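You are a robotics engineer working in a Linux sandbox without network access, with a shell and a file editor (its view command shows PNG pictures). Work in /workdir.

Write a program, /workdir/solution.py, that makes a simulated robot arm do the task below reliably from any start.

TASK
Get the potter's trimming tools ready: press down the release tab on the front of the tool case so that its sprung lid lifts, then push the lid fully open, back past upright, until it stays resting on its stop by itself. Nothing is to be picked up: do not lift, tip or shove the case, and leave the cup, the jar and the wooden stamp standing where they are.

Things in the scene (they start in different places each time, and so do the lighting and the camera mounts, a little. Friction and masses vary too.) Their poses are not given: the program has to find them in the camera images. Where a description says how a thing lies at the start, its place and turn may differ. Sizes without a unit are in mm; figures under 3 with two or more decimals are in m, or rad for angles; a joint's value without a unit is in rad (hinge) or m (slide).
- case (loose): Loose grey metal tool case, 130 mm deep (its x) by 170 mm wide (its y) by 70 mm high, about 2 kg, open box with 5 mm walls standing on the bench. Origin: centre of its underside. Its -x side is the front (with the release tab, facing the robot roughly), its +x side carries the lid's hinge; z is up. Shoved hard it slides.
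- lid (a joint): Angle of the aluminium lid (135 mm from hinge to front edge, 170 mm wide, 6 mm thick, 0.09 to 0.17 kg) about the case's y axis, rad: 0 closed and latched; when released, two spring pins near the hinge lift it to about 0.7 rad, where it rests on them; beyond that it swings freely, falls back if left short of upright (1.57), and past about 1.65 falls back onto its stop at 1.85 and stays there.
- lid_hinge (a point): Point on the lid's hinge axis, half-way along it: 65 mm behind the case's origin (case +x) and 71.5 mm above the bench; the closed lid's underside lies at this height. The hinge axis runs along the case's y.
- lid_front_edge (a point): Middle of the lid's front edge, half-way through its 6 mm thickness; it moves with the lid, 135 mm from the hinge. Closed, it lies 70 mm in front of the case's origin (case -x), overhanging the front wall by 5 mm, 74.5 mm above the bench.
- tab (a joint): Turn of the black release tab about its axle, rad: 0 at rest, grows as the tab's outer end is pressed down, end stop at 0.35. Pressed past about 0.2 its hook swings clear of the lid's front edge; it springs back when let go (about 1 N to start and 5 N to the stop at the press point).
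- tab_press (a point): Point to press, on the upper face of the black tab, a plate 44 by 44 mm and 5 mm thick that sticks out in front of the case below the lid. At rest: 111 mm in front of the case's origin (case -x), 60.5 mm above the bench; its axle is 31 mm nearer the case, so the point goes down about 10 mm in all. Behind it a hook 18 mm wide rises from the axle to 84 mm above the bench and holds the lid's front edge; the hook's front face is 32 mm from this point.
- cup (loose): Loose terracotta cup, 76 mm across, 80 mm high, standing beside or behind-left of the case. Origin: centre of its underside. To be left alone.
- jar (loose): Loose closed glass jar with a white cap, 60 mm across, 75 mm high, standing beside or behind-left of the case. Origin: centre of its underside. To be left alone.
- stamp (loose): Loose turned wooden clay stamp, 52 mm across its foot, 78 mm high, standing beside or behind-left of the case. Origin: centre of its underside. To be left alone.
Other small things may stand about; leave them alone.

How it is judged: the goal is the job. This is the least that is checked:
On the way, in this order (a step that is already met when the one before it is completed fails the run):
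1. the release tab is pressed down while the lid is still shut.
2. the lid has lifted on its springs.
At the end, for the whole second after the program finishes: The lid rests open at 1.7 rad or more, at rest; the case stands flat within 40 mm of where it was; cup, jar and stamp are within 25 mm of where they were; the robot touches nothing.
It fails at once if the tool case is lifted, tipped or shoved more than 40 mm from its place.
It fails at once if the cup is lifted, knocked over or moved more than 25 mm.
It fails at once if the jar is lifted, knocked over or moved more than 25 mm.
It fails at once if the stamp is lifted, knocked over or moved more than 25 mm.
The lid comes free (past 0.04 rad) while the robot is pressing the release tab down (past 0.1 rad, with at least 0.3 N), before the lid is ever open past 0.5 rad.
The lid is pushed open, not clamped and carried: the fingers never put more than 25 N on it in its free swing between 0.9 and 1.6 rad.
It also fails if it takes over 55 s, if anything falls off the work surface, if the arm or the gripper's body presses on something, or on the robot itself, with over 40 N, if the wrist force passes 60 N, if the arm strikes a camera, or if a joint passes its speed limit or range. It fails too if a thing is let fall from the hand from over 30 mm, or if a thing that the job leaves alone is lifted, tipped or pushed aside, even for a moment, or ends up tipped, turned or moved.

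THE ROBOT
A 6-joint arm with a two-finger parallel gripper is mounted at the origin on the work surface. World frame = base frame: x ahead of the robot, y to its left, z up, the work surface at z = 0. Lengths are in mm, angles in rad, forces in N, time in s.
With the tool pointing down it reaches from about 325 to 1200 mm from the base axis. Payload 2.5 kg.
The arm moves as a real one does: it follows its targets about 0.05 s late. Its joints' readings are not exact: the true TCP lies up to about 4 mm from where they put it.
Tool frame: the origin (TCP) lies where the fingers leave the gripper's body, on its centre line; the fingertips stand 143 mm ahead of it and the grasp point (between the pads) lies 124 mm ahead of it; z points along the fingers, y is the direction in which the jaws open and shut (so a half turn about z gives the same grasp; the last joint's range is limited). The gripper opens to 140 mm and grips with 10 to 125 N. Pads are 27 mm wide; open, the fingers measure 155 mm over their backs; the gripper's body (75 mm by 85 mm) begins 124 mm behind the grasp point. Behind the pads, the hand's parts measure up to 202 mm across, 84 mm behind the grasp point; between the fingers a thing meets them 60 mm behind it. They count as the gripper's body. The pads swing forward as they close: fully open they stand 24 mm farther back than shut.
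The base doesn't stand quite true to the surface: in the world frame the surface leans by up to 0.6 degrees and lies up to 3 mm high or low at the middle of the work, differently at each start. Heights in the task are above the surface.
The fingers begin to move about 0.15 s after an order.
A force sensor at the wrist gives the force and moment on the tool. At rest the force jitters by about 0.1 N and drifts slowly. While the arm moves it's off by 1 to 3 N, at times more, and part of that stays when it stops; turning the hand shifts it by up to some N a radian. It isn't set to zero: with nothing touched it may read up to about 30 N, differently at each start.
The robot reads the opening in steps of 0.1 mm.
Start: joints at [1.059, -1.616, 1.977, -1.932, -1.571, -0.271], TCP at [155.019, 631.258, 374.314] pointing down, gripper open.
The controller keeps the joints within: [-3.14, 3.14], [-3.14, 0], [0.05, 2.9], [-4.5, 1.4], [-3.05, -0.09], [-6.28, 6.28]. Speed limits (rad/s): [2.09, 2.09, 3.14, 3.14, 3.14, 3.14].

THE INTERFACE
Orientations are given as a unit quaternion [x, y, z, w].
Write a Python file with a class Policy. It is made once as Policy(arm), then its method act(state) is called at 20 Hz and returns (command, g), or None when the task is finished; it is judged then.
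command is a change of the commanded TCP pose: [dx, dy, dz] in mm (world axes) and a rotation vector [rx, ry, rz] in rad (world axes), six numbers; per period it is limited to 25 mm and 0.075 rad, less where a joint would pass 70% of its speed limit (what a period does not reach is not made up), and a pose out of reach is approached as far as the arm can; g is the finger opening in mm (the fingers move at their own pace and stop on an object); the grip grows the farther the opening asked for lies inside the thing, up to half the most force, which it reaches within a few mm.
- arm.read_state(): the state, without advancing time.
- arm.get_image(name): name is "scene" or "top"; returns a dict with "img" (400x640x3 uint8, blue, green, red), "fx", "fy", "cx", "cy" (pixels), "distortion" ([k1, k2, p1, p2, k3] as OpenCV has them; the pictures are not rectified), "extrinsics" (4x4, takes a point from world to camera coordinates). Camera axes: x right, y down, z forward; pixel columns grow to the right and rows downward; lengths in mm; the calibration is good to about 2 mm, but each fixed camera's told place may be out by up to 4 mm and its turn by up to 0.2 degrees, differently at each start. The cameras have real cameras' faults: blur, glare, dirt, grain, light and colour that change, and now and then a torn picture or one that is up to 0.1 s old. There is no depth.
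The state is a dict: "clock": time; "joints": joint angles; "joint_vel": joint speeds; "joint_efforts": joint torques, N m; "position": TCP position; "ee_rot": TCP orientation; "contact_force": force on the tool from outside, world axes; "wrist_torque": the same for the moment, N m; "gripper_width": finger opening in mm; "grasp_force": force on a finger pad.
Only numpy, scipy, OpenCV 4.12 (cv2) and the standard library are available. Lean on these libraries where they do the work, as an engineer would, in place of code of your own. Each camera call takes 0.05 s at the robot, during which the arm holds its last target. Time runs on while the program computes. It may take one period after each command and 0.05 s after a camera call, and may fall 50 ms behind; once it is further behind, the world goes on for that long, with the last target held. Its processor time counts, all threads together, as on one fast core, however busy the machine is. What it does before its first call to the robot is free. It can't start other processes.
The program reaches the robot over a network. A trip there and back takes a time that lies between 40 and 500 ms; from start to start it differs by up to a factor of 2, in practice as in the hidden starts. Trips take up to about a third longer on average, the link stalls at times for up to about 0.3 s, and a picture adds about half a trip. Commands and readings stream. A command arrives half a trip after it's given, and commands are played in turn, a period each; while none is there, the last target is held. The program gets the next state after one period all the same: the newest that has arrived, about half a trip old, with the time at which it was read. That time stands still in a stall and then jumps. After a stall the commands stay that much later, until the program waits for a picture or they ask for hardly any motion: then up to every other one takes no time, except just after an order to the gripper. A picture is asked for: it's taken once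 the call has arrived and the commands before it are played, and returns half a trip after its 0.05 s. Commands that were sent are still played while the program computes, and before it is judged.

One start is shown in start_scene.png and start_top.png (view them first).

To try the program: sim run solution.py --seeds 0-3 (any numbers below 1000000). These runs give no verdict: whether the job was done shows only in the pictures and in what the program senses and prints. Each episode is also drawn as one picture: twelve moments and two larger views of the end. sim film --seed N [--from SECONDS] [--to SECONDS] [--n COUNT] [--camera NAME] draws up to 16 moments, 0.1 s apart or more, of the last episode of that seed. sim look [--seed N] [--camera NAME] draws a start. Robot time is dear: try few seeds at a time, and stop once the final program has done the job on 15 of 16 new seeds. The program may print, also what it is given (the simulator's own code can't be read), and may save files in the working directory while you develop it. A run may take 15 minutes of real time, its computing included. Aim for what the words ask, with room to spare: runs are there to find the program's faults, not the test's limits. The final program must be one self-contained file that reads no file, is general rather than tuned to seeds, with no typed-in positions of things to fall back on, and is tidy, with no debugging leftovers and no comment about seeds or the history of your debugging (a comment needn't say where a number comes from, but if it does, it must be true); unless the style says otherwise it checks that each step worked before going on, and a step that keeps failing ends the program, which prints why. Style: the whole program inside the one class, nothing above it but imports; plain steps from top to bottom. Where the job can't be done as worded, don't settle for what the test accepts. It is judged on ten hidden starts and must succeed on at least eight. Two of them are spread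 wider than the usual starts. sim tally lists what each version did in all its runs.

View /workdir/start_scene.png

View /workdir/start_top.png

```bash
cd /workdir; ls -la; sim --help; sim run --help; sim look --help; sim film --help; nproc; python3 -V
```

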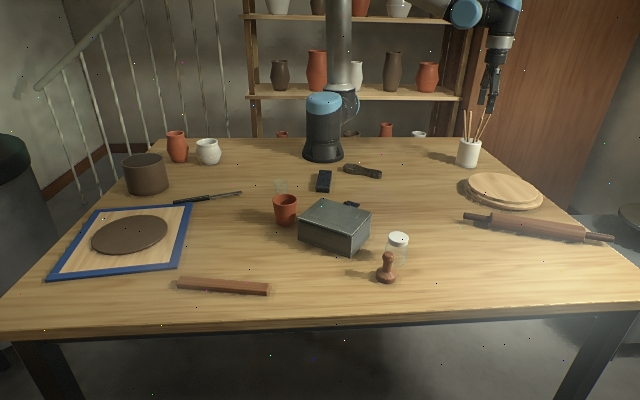

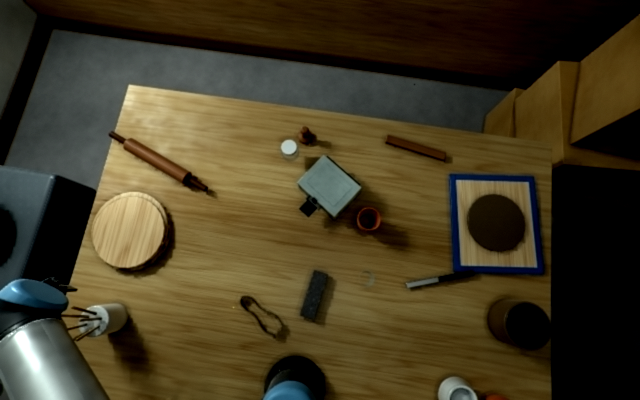

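```text
total 580
drwxr-xr-x  3 agent agent   4096 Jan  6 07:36 .
drwxr-xr-x 23 root  root    4096 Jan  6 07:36 ..
drwxr-xr-x  2 agent agent   4096 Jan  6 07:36 pics
-rw-r--r--  1 agent agent 317389 Jan  1  1970 start_scene.png
-rw-r--r--  1 agent agent 259683 Jan  1  1970 start_top.png
usage: sim [-h] {run,look,film,tally} ...

positional arguments:
  {run,look,film,tally}

options:
  -h, --help            show this help message and exit
usage: sim run [-h] [--seeds SEEDS] [--film] program

positional arguments:
  program

options:
  -h, --help     show this help message and exit
  --seeds SEEDS
  --film
usage: sim look [-h] [--seed SEED] [--camera CAMERA]

options:
  -h, --help       show this help message and exit
  --seed SEED
  --camera CAMERA
usage: sim film [-h] [--seed SEED] [--from START] [--to STOP] [--n N]
                [--camera CAMERA]

options:
  -h, --help       show this help message and exit
  --seed SEED
  --from START
  --to STOP
  --n N
  --camera CAMERA
4
Python 3.13.15
```

```bash
cd /workdir; mkdir -p data; cat > probe.py <<'E'
import numpy as np, pickle, time, os
class Policy:
    def __init__(s, arm): s.arm=arm
    def act(s, st):
        d={'st':st}
        for n in ('top','scene'):
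            d[n]=[s.arm.get_image(n) for _ in range(3)]
        k=len(os.listdir('/workdir/data'))
        pickle.dump(d,open(f'/workdir/data/d{k:02d}.pkl','wb'))
        print(k, st, s.arm.read_state()['clock'])
        if k<2:
          for n in ('top','scene'): print({a:b for a,b in d[n][0].items() if a!='img'})
        return None
E
sim run probe.py --seeds 0-1; ls data pics; sim look --seed 5
```

```text
seed 0: ran (2.3 s)
  peaks (forces smoothed over 0.04 s; joint_speed as a share of its limit): {'wrist_N': 0.04, 'joint_speed': 0.0}
  printed:
    0 {'clock': 0.0, 'joints': array([ 1.05899016, -1.61630531,  1.97741895, -1.93189632, -1.57080044,
           -0.27102574]), 'joint_vel': array([ 1.14430467e-03, -6.36320644e-04, -3.04293277e-03, -1.66075951e-04,
           -2.43234787e-03, -9.75763430e-05]), 'joint_efforts': array([ 5.26495681e-02, -4.05019538e+01, -4.46025909e+01, -4.27161727e+00,
           -1.72544562e-02,  8.59068843e-03]), 'position': array([155.02044748, 631.24796927, 374.30410169]), 'ee_rot': array([ 7.86911880e-01,  6.17065388e-01, -5.50940816e-06,  4.51751310e-06]), 'contact_force': array([ 2.20701055,  4.05873808, -6.78670366]), 'wrist_torque': array([ 0.10581628, -0.13228747, -0.04371042]), 'grasp_force': 0.0, 'gripper_width': 140.05599999999998} 0.95
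    {'fx': 352.73333333333335, 'fy': 352.73333333333335, 'cx': 319.5, 'cy': 199.5, 'distortion': array([-0.05,  0.06,  0.  ,  0.  ,  0.  ]), 'extrinsics': array([[-2.42809578e-02, -9.99676154e-01, -7.61726001e-03,
            -5.89487271e+00],
           [-9.78143861e-01,  2.53305277e-02, -2.06380596e-01,
             5.94782967e+02],
           [ 2.06506710e-01,  2.43965757e-03, -9.78442143e-01,
             1.09341911e+03],
           [ 0.00000000e+00,  0.00000000e+00,  0.00000000e+00,
             1.00000000e+00]])}
    {'fx': 359.50000000000006, 'fy': 359.11111111111114, 'cx': 327.5388888888889, 'cy': 200.0, 'distortion': array([-5.457e-02,  6.415e-02,  2.800e-04, -1.000e-05, -2.073e-02]), 'extrinsics': array([[ 1.19527355e-01,  9.92775886e-01,  1.04523701e-02,
            -6.48406397e+01],
           [ 5.07755537e-01, -5.20786370e-02, -8.59925654e-01,
            -2.36189480e+02],
           [-8.53169108e-01,  1.08091887e-01, -5.10312275e-01,
             1.60165071e+03],
           [ 0.00000000e+00,  0.00000000e+00,  0.00000000e+00,
             1.00000000e+00]])}
seed 1: ran (2.38 s)
  peaks (forces smoothed over 0.04 s; joint_speed as a share of its limit): {'wrist_N': 0.03, 'joint_speed': 0.0}
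  printed:
    1 {'clock': 0.0, 'joints': array([ 1.05900204, -1.61629431,  1.97740216, -1.93190827, -1.57079704,
           -0.27099388]), 'joint_vel': array([-5.41239250e-05,  4.92096558e-04, -2.13173870e-03,  2.70658724e-04,
            2.76680741e-03,  1.88443294e-03]), 'joint_efforts': array([-4.21296950e-01, -3.97875753e+01, -4.47524871e+01, -4.28981450e+00,
           -3.01408501e-03,  2.01682615e-02]), 'position': array([155.01806455, 631.26042712, 374.30963509]), 'ee_rot': array([ 7.86918045e-01,  6.17057526e-01,  2.03105896e-06, -4.60214042e-07]), 'contact_force': array([ 0.55381736, -3.99988706, -1.75356633]), 'wrist_torque': array([-0.03618321,  0.01851711, -0.03883231]), 'grasp_force': 0.0, 'gripper_width': 140.05599999999998} 1.05
    {'fx': 352.73333333333335, 'fy': 352.73333333333335, 'cx': 319.5, 'cy': 199.5, 'distortion': array([-0.05,  0.06,  0.  ,  0.  ,  0.  ]), 'extrinsics': array([[-4.03856809e-02, -9.99157120e-01, -7.35158626e-03,
             1.65887664e+01],
           [-9.77671604e-01,  4.10336330e-02, -2.06093367e-01,
             5.93374100e+02],
           [ 2.06221317e-01, -1.13578384e-03, -9.78504715e-01,
             1.11598089e+03],
           [ 0.00000000e+00,  0.00000000e+00,  0.00000000e+00,
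             1.00000000e+00]])}
    {'fx': 359.50000000000006, 'fy': 359.11111111111114, 'cx': 327.5388888888889, 'cy': 200.0, 'distortion': array([-5.457e-02,  6.415e-02,  2.800e-04, -1.000e-05, -2.073e-02]), 'extrinsics': array([[ 1.50675773e-01,  9.88564635e-01,  6.06411848e-03,
            -9.18502516e+01],
           [ 4.74160923e-01, -6.68857743e-02, -8.77893907e-01,
            -2.21436052e+02],
           [-8.67449267e-01,  1.35152712e-01, -4.78816785e-01,
             1.59303377e+03],
           [ 0.00000000e+00,  0.00000000e+00,  0.00000000e+00,
             1.00000000e+00]])}
2 run
data:
d00.pkl
d01.pkl

pics:
picture: /workdir/pics/look_1.png
```

```bash
cd /workdir; sed -i 's/print(k, st, /print(k, /' probe.py; sim run probe.py --seeds 2-23 | grep -v peaks | tr '\n' ' '; cat > mont.py <<'E'
import pickle,glob,cv2,numpy as np
D=[pickle.load(open(f,'rb')) for f in sorted(glob.glob('data/*.pkl'))]
for n,(x0,y0,x1,y1) in (('top',(200,90,440,290)),('scene',(210,130,450,330))):
    t=[cv2.resize(d[n][0]['img'][y0:y1,x0:x1],None,fx=1.33,fy=1.33,interpolation=cv2.INTER_CUBIC) for d in D]
    cv2.imwrite(f'm_{n}.png',np.vstack([np.hstack(t[i:i+6]) for i in range(0,24,6)]))
E
python3 mont.py
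```

View /workdir/m_top.png

View /workdir/m_scene.png

```text
seed 2: ran (2.49 s)   printed:     5 1.15 seed 3: ran (2.3 s)   printed:     3 0.9667 seed 4: ran (2.18 s)   printed:     4 0.8417 seed 5: ran (2.33 s)   printed:     2 1.0 seed 6: ran (2.25 s)   printed:     7 0.9083 seed 7: ran (2.12 s)   printed:     6 0.7833 seed 8: ran (2.29 s)   printed:     9 0.9583 seed 9: ran (2.14 s)   printed:     8 0.8167 seed 10: ran (2.12 s)   printed:     10 0.7917 seed 11: ran (2.23 s)   printed:     12 0.8917 seed 12: ran (2.06 s)   printed:     11 0.7333 seed 13: ran (2.14 s)   printed:     13 0.8167 seed 14: ran (2.08 s)   printed:     14 0.7583 seed 15: ran (2.08 s)   printed:     15 0.7583 seed 16: ran (2.4 s)   printed:     16 1.0583 seed 17: ran (2.05 s)   printed:     17 0.725 seed 18: ran (2.29 s)   printed:     18 0.9583 seed 19: ran (2.28 s)   printed:     19 0.9583 seed 20: ran (2.3 s)   printed:     20 0.9583 seed 21: ran (2.45 s)   printed:     21 1.1167 seed 22: ran (2.06 s)   printed:     22 0.7333 seed 23: ran (2.1 s)   printed:     23 0.775 22 run
```

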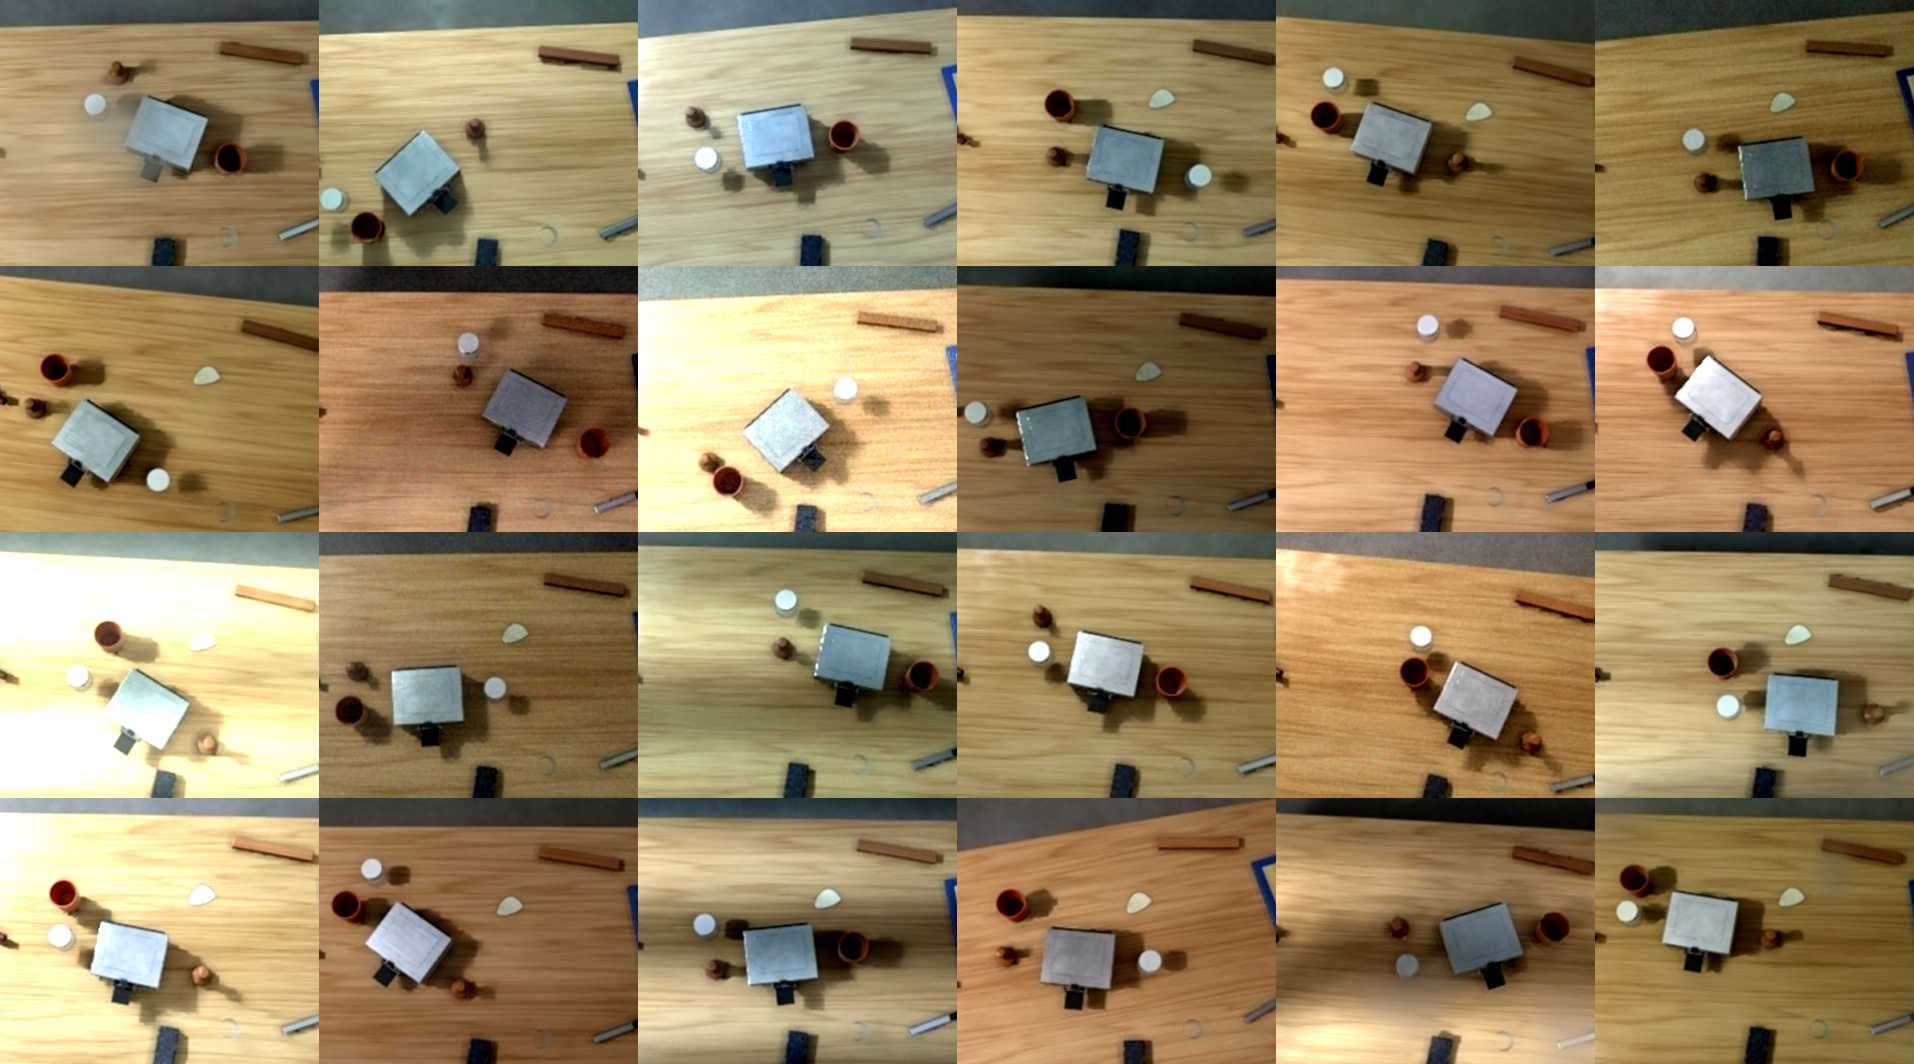

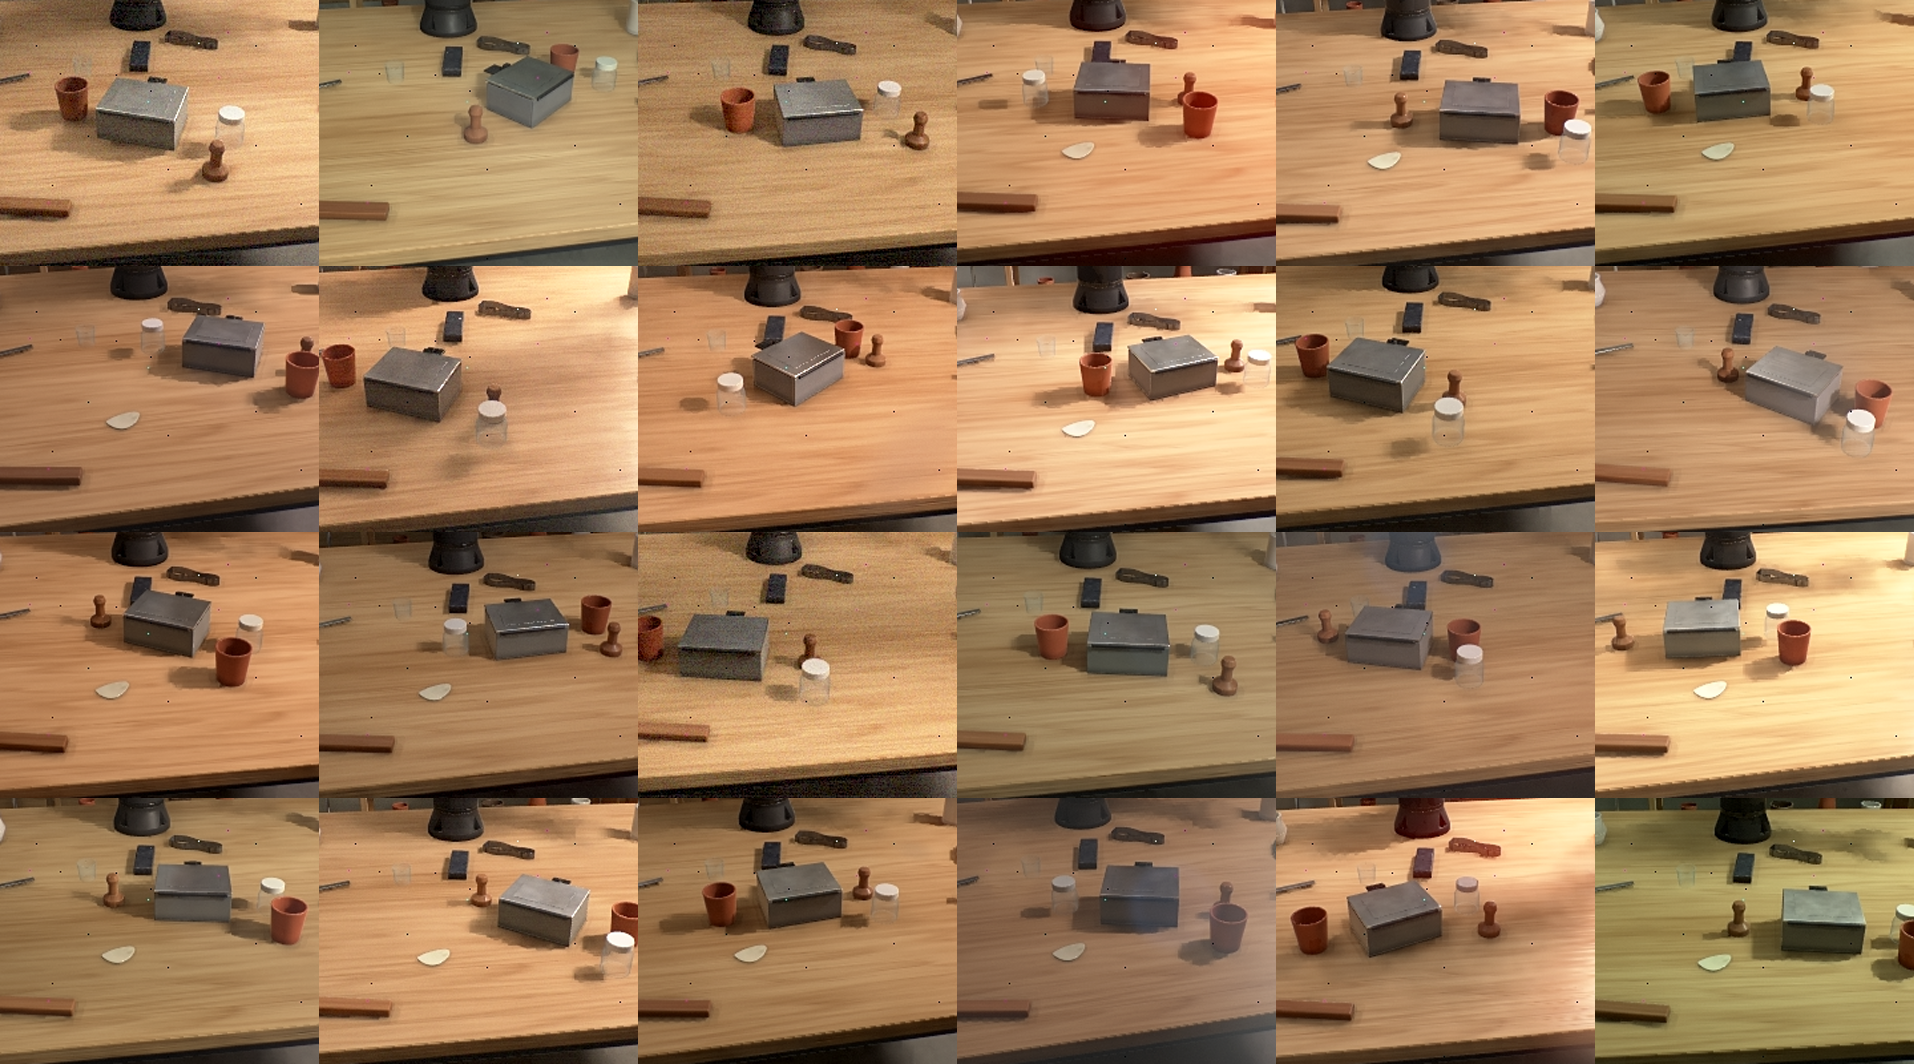

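```bash
cd /workdir; cat > per0.py <<'E'
import pickle,glob,cv2,numpy as np,time
from scipy import ndimage
D=[pickle.load(open(f,'rb')) for f in sorted(glob.glob('data/*.pkl'))]
def proj(c,P):
    E=c['extrinsics'];K=np.array([[c['fx'],0,c['cx']],[0,c['fy'],c['cy']],[0,0,1]])
    return cv2.projectPoints(np.asarray(P,float).reshape(-1,3),cv2.Rodrigues(E[:3,:3])[0],E[:3,3],K,c['distortion'])[0].reshape(-1,2)
out=[]
for d in D[:6]:
    c=d['top'][0]; print(np.linalg.inv(c['extrinsics'])[:3,3],np.linalg.inv(d['scene'][0]['extrinsics'])[:3,3])
    X,Y=np.meshgrid(np.arange(950,400,-1.),np.arange(275,-275,-1.),indexing='ij')
    uv=proj(c,np.stack([X,Y,0*X+70],-1)).reshape(*X.shape,2).astype('f')
    im=np.median([k['img'] for k in d['top']],0).astype('u1')
    out.append(cv2.remap(im,uv,None,cv2.INTER_CUBIC))
cv2.imwrite('z.png',np.vstack([np.hstack(out[:3]),np.hstack(out[3:])]))
E
python3 per0.py
```

View /workdir/z.png

```text
[ 355.84179146  -23.62669829 1192.55409753] [1494.15565306 -121.05365076  614.91436201]
[ 350.65590705   -6.50599791 1214.40498322] [1500.71190551 -139.31384471  568.93093751]
[ 349.74114054   -5.01676734 1203.14766883] [1499.53290397 -136.24111609  597.60326807]
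[ 351.4869227    -9.678622   1212.34104005] [1506.56623456 -130.71639692  608.37319188]
[ 348.41567924  -17.8324498  1221.23197821] [1513.87529501 -102.22898123  597.53259724]
[ 348.14179438    2.30972703 1214.71823674] [1512.93624595 -117.25237992  601.06019785]
```

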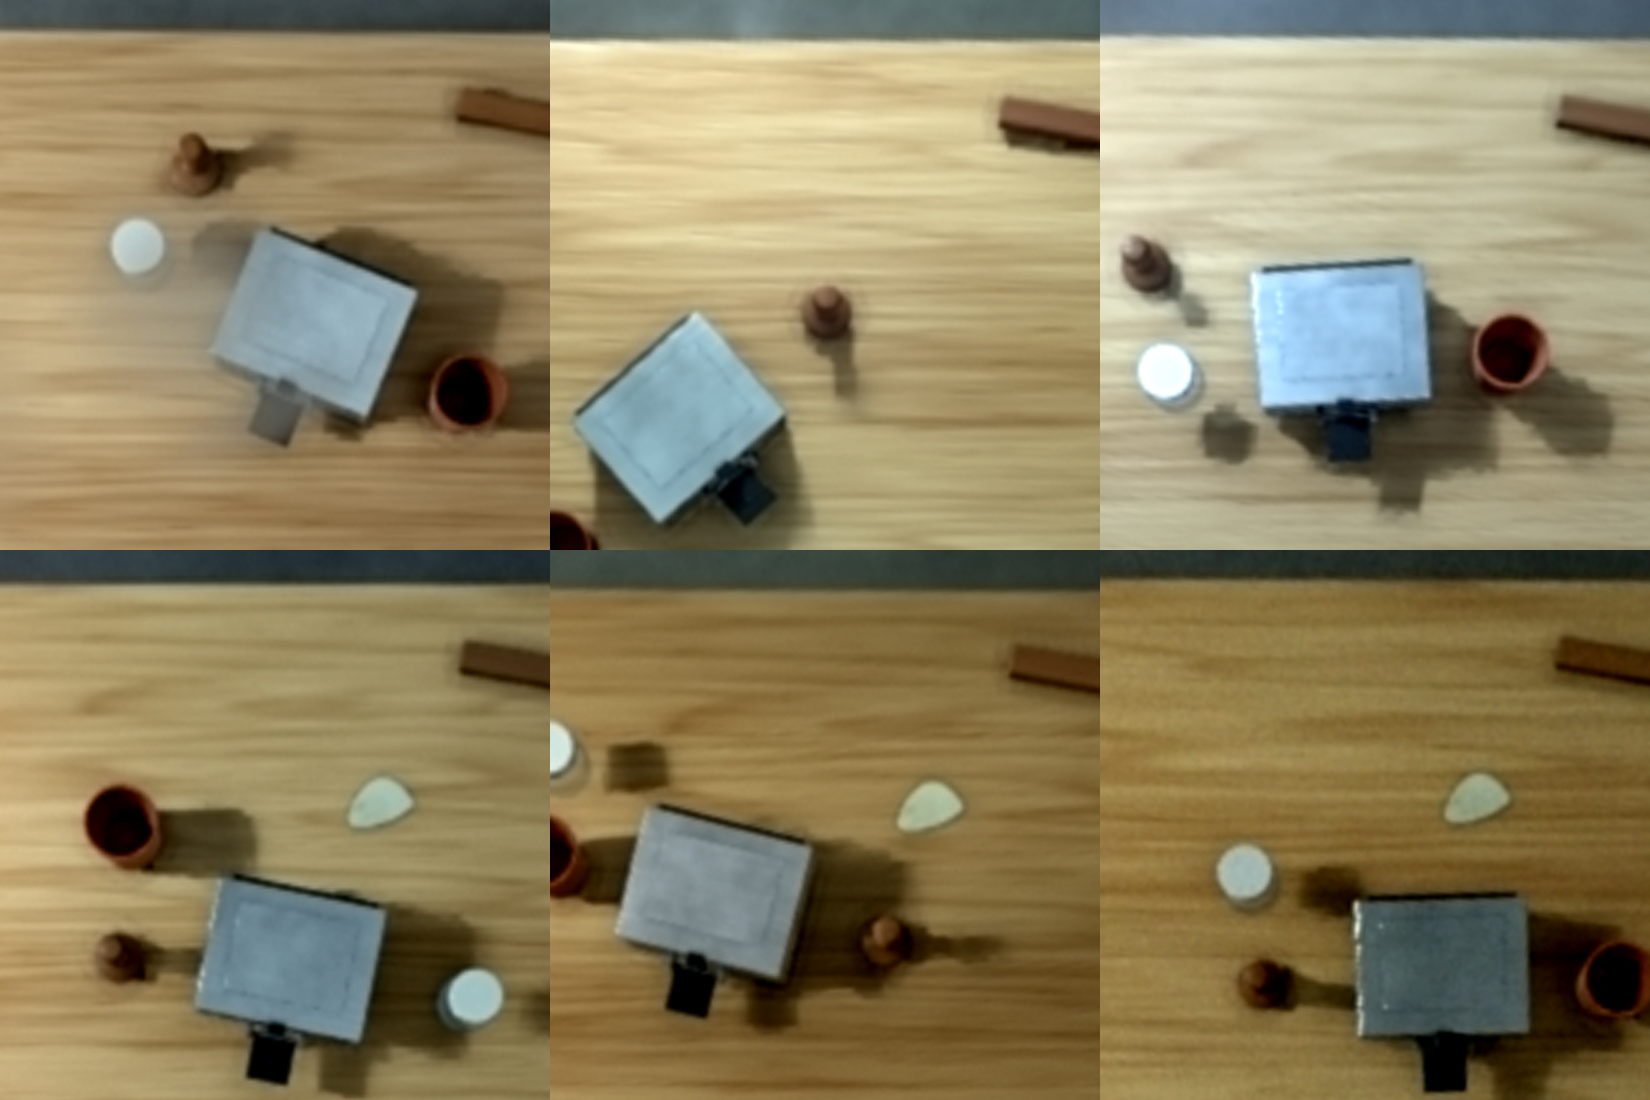

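```bash
cd /workdir; cat > solution.py <<'E'
import cv2
import numpy as np
from scipy import ndimage, optimize
from scipy.spatial.transform import Rotation


class Policy:
    """Opens the tool case: find it, press its tab, push its lid onto the stop.

    A case pose is (x, y, yaw) in the world. Points of the case are given in its own frame:
    x towards the hinge, z up from the bench. Units are mm, rad, N and s.
    """

    # The case.
    HINGE = np.array([65.0, 0.0, 71.5])
    LID_LENGTH, LID_THICKNESS = 135.0, 6.0
    HALF_DEPTH, HALF_WIDTH = 65.0, 85.0
    TAB_X, TAB_Z, TAB_HALF = -111.0, 60.5, 22.0

    # The shut hand.
    FINGER_LENGTH, PAD_HALF = 143.0, 13.5
    PERIOD = 0.05

    class Failure(Exception):
        """A step that cannot be completed."""

    def __init__(self, arm):
        self.arm = arm

    # ------------------------------------------------------------------ seeing

    def photograph(self):
        """Both cameras' views, each the median of three pictures against grain and tears."""
        views = {}
        for name in ("top", "scene"):
            shots = [self.arm.get_image(name) for _ in range(3)]
            a, b, c = (shot["img"] for shot in shots)
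            median = np.maximum(np.minimum(a, b), np.minimum(np.maximum(a, b), c))
            image = cv2.GaussianBlur(np.log(median.astype(np.float32) + 20.0), (0, 0), 0.7)
            views[name] = dict(shots[0], img=image)
        return views

    @staticmethod
    def project(view, points):
        """Pixel positions of world points, in the points' own array shape."""
        matrix = np.array([[view["fx"], 0, view["cx"]], [0, view["fy"], view["cy"]], [0, 0, 1]])
        pose = np.asarray(view["extrinsics"])
        pixels, _ = cv2.projectPoints(points.reshape(-1, 3), cv2.Rodrigues(pose[:3, :3])[0],
                                      pose[:3, 3], matrix, np.asarray(view["distortion"]))
        return pixels.reshape(*points.shape[:-1], 2)

    @staticmethod
    def to_world(case, points):
        return Rotation.from_euler("z", case[2]).apply(points) + [case[0], case[1], 0.0]

    def lid_point(self, angle, radius, y=0.0, above=0.0):
        """The point `radius` from the hinge and `above` the underside of a lid at `angle`."""
        cos, sin = np.cos(angle), np.sin(angle)
        return self.HINGE + [above * sin - radius * cos, y, above * cos + radius * sin]

    def lid_edges(self, angle):
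        """The lid's three free edges, each in two halves."""
        length, width = self.LID_LENGTH, self.HALF_WIDTH
        ends = [((length, side * width), (length, side * 20.0)) for side in (-1, 1)]
        ends += [((start, side * width), (start + length / 2, side * width))
                 for side in (-1, 1) for start in (0.0, length / 2)]
        return np.array([[self.lid_point(angle, *end, self.LID_THICKNESS / 2) for end in pair]
                         for pair in ends])

    def case_edges(self, camera, case, view):
        """The edges of the shut case that stand out in a camera's view."""
        depth, width, top = self.HALF_DEPTH, self.HALF_WIDTH, self.HINGE[2]
        edges = list(self.lid_edges(0.0))
        if camera == "top":
            near, far, half, z = self.TAB_X + self.TAB_HALF, self.TAB_X - self.TAB_HALF, self.TAB_HALF, self.TAB_Z
            edges += [[(far, -half, z), (far, half, z)]]
            for side in (-1, 1):
                edges += [[(near, side * half, z), (far, side * half, z)],
                          [(depth, side * width, top + self.LID_THICKNESS), (depth, 0, top + self.LID_THICKNESS)]]
        else:
            eye = np.linalg.inv(view["extrinsics"])[:3, 3] - [case[0], case[1], 0.0]
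            eye = Rotation.from_euler("z", -case[2]).apply(eye)
            for side in (-1, 1):
                edges += [[(depth, side * width, 0), (depth, 0, 0)],
                          [(depth, side * width, 0), (depth, side * width, top)]]
                if side * eye[1] > 2 * width:
                    edges += [[(-depth, side * width, 0), (depth, side * width, 0)],
                              [(-depth, side * width, 0), (-depth, side * width, top)]]
        return np.array(edges, dtype=float)

    def edge_strengths(self, view, case, edges):
        """For each edge (two points of the case), from 0 to 1, how clearly the picture shows it."""
        ends = self.project(view, self.to_world(case, edges.reshape(-1, 3))).reshape(-1, 2, 2)
        along = ends[:, 1] - ends[:, 0]
        across = along[:, ::-1] * [1, -1] / (np.linalg.norm(along, axis=1, keepdims=True) + 1e-6)
        points = ends[:, :1] + along[:, None] * np.linspace(0.1, 0.9, 12)[:, None]
        left, right = (cv2.remap(view["img"], (points + shift * across[:, None]).astype(np.float32),
                                 None, cv2.INTER_CUBIC, borderMode=cv2.BORDER_REPLICATE)
                       for shift in (-0.8, 0.8))
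        step = np.linalg.norm(np.median(left - right, axis=1), axis=1)
        return step / (step + 0.2)

    def case_candidates(self, view):
        """Rough poses at which the top view shows an even lid with a dark tab in front of it."""
        cell, reach = 4.0, 36
        xs, ys = np.arange(200.0, 1100.0, cell), np.arange(-550.0, 550.0, cell)
        grid = np.stack(np.meshgrid(xs, ys, [self.HINGE[2]], indexing="ij"), axis=-1)[:, :, 0]
        plan = cv2.remap(view["img"], self.project(view, grid).astype(np.float32), None,
                         cv2.INTER_LINEAR, borderMode=cv2.BORDER_REPLICATE)
        slope_x, slope_y = np.gradient(plan, axis=(0, 1))
        brightness = plan.mean(axis=2)
        u, v = np.mgrid[-reach:reach + 1, -reach:reach + 1] * cell
        front = self.HINGE[0] - self.LID_LENGTH
        yaws, scores = np.radians(np.arange(-85, 86, 5)), []
        for yaw in yaws:
            cos, sin = np.cos(yaw), np.sin(yaw)
            x, y = cos * u + sin * v, cos * v - sin * u

            def mean(image, x0, y0, half_x, half_y):
                box = ((abs(x - x0) <= half_x) & (abs(y - y0) <= half_y)).astype(np.float32)
                return cv2.filter2D(image, -1, box / box.sum())

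            step_x = np.linalg.norm(cos * slope_x + sin * slope_y, axis=2)
            step_y = np.linalg.norm(cos * slope_y - sin * slope_x, axis=2)
            facing = ((step_x - step_y) / (step_x + step_y + 0.1)).astype(np.float32)
            outline = (sum(mean(facing, x0, 0, cell, self.HALF_WIDTH) for x0 in (front, self.HALF_DEPTH))
                       - sum(mean(facing, 0, y0, self.HALF_DEPTH, cell)
                             for y0 in (-self.HALF_WIDTH, self.HALF_WIDTH))) / 4
            dark_tab = mean(brightness, 0, 0, 50, 70) - mean(brightness, self.TAB_X, 0, 16, 16)
            scores.append(outline + 0.2 * np.clip(dark_tab, -0.5, 0.5))
        scores = np.array(scores)
        peaks = np.argwhere(scores == ndimage.maximum_filter(scores, size=(5, 9, 9)))
        peaks = peaks[np.argsort(-scores[tuple(peaks.T)])[:4]]
        return [np.array([xs[i], ys[j], yaws[k]]) for k, i, j in peaks]

    def fit_case(self, camera, view, guess, spread):
        """The pose near `guess` whose edges best match one view, and their mean strength."""
        edges = self.case_edges(camera, guess, view)

        def cost(case):
            return -self.edge_strengths(view, case, edges).mean()

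        shifts = np.arange(-spread, spread + 1, 4.0)
        start = min((guess + [dx, dy, 0.0] for dx in shifts for dy in shifts), key=cost)
        simplex = start + np.vstack([np.zeros(3), np.diag([2.0, 2.0, 0.03])])
        best = optimize.minimize(cost, start, method="Nelder-Mead",
                                 options=dict(initial_simplex=simplex, xatol=0.1, fatol=1e-3))
        return best.x, -best.fun
E
cat > per1.py <<'E'
import pickle,glob,cv2,numpy as np,time
from solution import Policy
D=[pickle.load(open(f,'rb')) for f in sorted(glob.glob('data/*.pkl'))]
class A:
    def __init__(s,d): s.d={k:list(d[k]) for k in('top','scene')}
    def get_image(s,n): return s.d[n].pop(0)
def tile(p,d,n,case,edges):
    v=d[n][0]; c=p.project(v,p.to_world(case,np.array([[-15,0,60.]])))[0].astype(int)
    im=cv2.resize(v['img'][c[1]-48:c[1]+48,c[0]-48:c[0]+48],None,fx=2.5,fy=2.5,interpolation=cv2.INTER_CUBIC)
    for e in edges:
        q=(p.project(v,p.to_world(case,e))-c+48+.5)*2.5-.5
        cv2.line(im,*[tuple((k*16).astype(int)) for k in q],(0,255,0),1,cv2.LINE_AA,4)
    return im
if __name__=='__main__':
  T=[]
  for i,d in enumerate(D):
    p=Policy(A(d));t=time.process_time();V=p.photograph();R=[]
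    for g in p.case_candidates(V['top']):
        a,sa=p.fit_case('top',V['top'],g,4);b,sb=p.fit_case('scene',V['scene'],a,12);R.append((sa,sb,a,b))
    sa,sb,a,b=R[0]
    print(i,a.round(2),(b-a).round(2),[(round(float(r[0]),2),round(float(r[1]),2)) for r in R],round(time.process_time()-t,2))
    T+=[tile(p,d,'top',a,p.case_edges('top',a,V['top'])),tile(p,d,'scene',b,p.case_edges('scene',b,V['scene']))]
  cv2.imwrite('z.png',np.vstack([np.hstack(T[i:i+8]) for i in range(0,48,8)]))
E
python3 per1.py
```

View /workdir/z.png

```text
0 [ 6.3215e+02 -4.1520e+01 -4.0000e-01] [-19.15   0.72   0.07] [(0.66, 0.48), (0.5, 0.26), (0.51, 0.41), (0.39, 0.3)] 0.74
1 [532.92 147.26   0.72] [ 7.06 -6.97 -0.01] [(0.7, 0.58), (0.39, 0.39), (0.39, 0.22), (0.43, 0.24)] 0.71
2 [6.1283e+02 3.3850e+01 8.0000e-02] [ 1.69 -0.16 -0.01] [(0.72, 0.62), (0.36, 0.43), (0.39, 0.37), (0.39, 0.22)] 0.7
3 [ 5.4675e+02 -1.5240e+01 -1.9000e-01] [ 2.04 -0.11  0.  ] [(0.79, 0.72), (0.4, 0.43), (0.43, 0.45), (0.46, 0.23)] 0.71
4 [ 6.1404e+02  1.1026e+02 -2.4000e-01] [-1.312e+01  2.500e+00  1.000e-02] [(0.81, 0.58), (0.38, 0.43), (0.46, 0.44), (0.4, 0.25)] 0.72
5 [ 5.3929e+02 -6.5650e+01  3.0000e-02] [-6.24 -0.08  0.01] [(0.82, 0.7), (0.44, 0.43), (0.49, 0.37), (0.4, 0.46)] 0.72
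6 [ 5.0645e+02  1.4899e+02 -4.7000e-01] [-1.01e+01  3.21e+00  1.00e-02] [(0.77, 0.59), (0.52, 0.46), (0.44, 0.41), (0.4, 0.17)] 0.72
7 [ 6.1347e+02 -1.3735e+02 -4.7000e-01] [-2.14  0.95 -0.  ] [(0.79, 0.64), (0.5, 0.46), (0.4, 0.18), (0.43, 0.47)] 0.72
8 [560.23  17.6    0.7 ] [-7.6  -0.67  0.02] [(0.67, 0.61), (0.36, 0.43), (0.4, 0.24), (0.41, 0.28)] 0.71
9 [5.4806e+02 1.2262e+02 2.6000e-01] [ 4.61 -1.95  0.01] [(0.84, 0.69), (0.42, 0.42), (0.46, 0.41), (0.48, 0.45)] 0.7
10 [ 6.1719e+02 -1.2564e+02 -4.9000e-01] [1.46 5.17 0.02] [(0.79, 0.62), (0.39, 0.43), (0.5, 0.35), (0.49, 0.26)] 0.71
11 [630.47  70.42  -0.64] [ 4.13 -1.58 -0.02] [(0.81, 0.49), (0.37, 0.42), (0.45, 0.35), (0.53, 0.42)] 0.7
12 [ 5.1649e+02  2.5600e+01 -4.9000e-01] [ 1.38 -1.88  0.  ] [(0.59, 0.66), (0.36, 0.41), (0.34, 0.22), (0.36, 0.36)] 0.7
13 [5.4927e+02 1.1954e+02 8.0000e-02] [-8.94 -1.14 -0.02] [(0.78, 0.64), (0.47, 0.46), (0.41, 0.44), (0.41, 0.39)] 0.7
14 [ 6.2957e+02 -1.5344e+02 -1.8000e-01] [-0.4  -3.67 -0.01] [(0.76, 0.62), (0.37, 0.49), (0.43, 0.27), (0.45, 0.34)] 0.69
15 [ 6.1698e+02  3.1270e+01 -1.5000e-01] [ 2.08 -1.98 -0.02] [(0.78, 0.68), (0.47, 0.4), (0.44, 0.36), (0.38, 0.38)] 0.69
16 [ 5.5978e+02 -1.0778e+02 -3.5000e-01] [-0.52  5.03  0.  ] [(0.83, 0.53), (0.46, 0.32), (0.46, 0.35), (0.39, 0.16)] 0.7
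17 [ 5.2103e+02 -1.0648e+02 -7.0000e-02] [ 2.48 -6.19  0.01] [(0.78, 0.59), (0.45, 0.4), (0.4, 0.38), (0.42, 0.4)] 0.7
18 [ 5.4849e+02  7.4750e+01 -1.7000e-01] [-1.56  1.3   0.  ] [(0.75, 0.62), (0.43, 0.39), (0.35, 0.42), (0.41, 0.43)] 0.72
19 [608.12 153.34  -0.61] [-5.53 -2.46 -0.  ] [(0.81, 0.57), (0.55, 0.42), (0.38, 0.43), (0.48, 0.43)] 0.72
20 [5.5743e+02 1.4980e+01 1.1000e-01] [-2.32  1.12 -0.02] [(0.82, 0.7), (0.46, 0.27), (0.45, 0.43), (0.42, 0.32)] 0.71
21 [ 5.9155e+02  7.3040e+01 -2.7000e-01] [-1.693e+01 -9.000e-01 -1.000e-02] [(0.76, 0.56), (0.39, 0.4), (0.48, 0.36), (0.54, 0.3)] 0.71
22 [ 6.1033e+02 -1.0851e+02  3.6000e-01] [ 0.53  3.26 -0.01] [(0.75, 0.63), (0.44, 0.46), (0.43, 0.39), (0.5, 0.46)] 0.7
23 [ 6.2928e+02  1.2321e+02 -1.4000e-01] [-6.43  8.67 -0.03] [(0.83, 0.61), (0.41, 0.44), (0.47, 0.4), (0.4, 0.37)] 0.68
```

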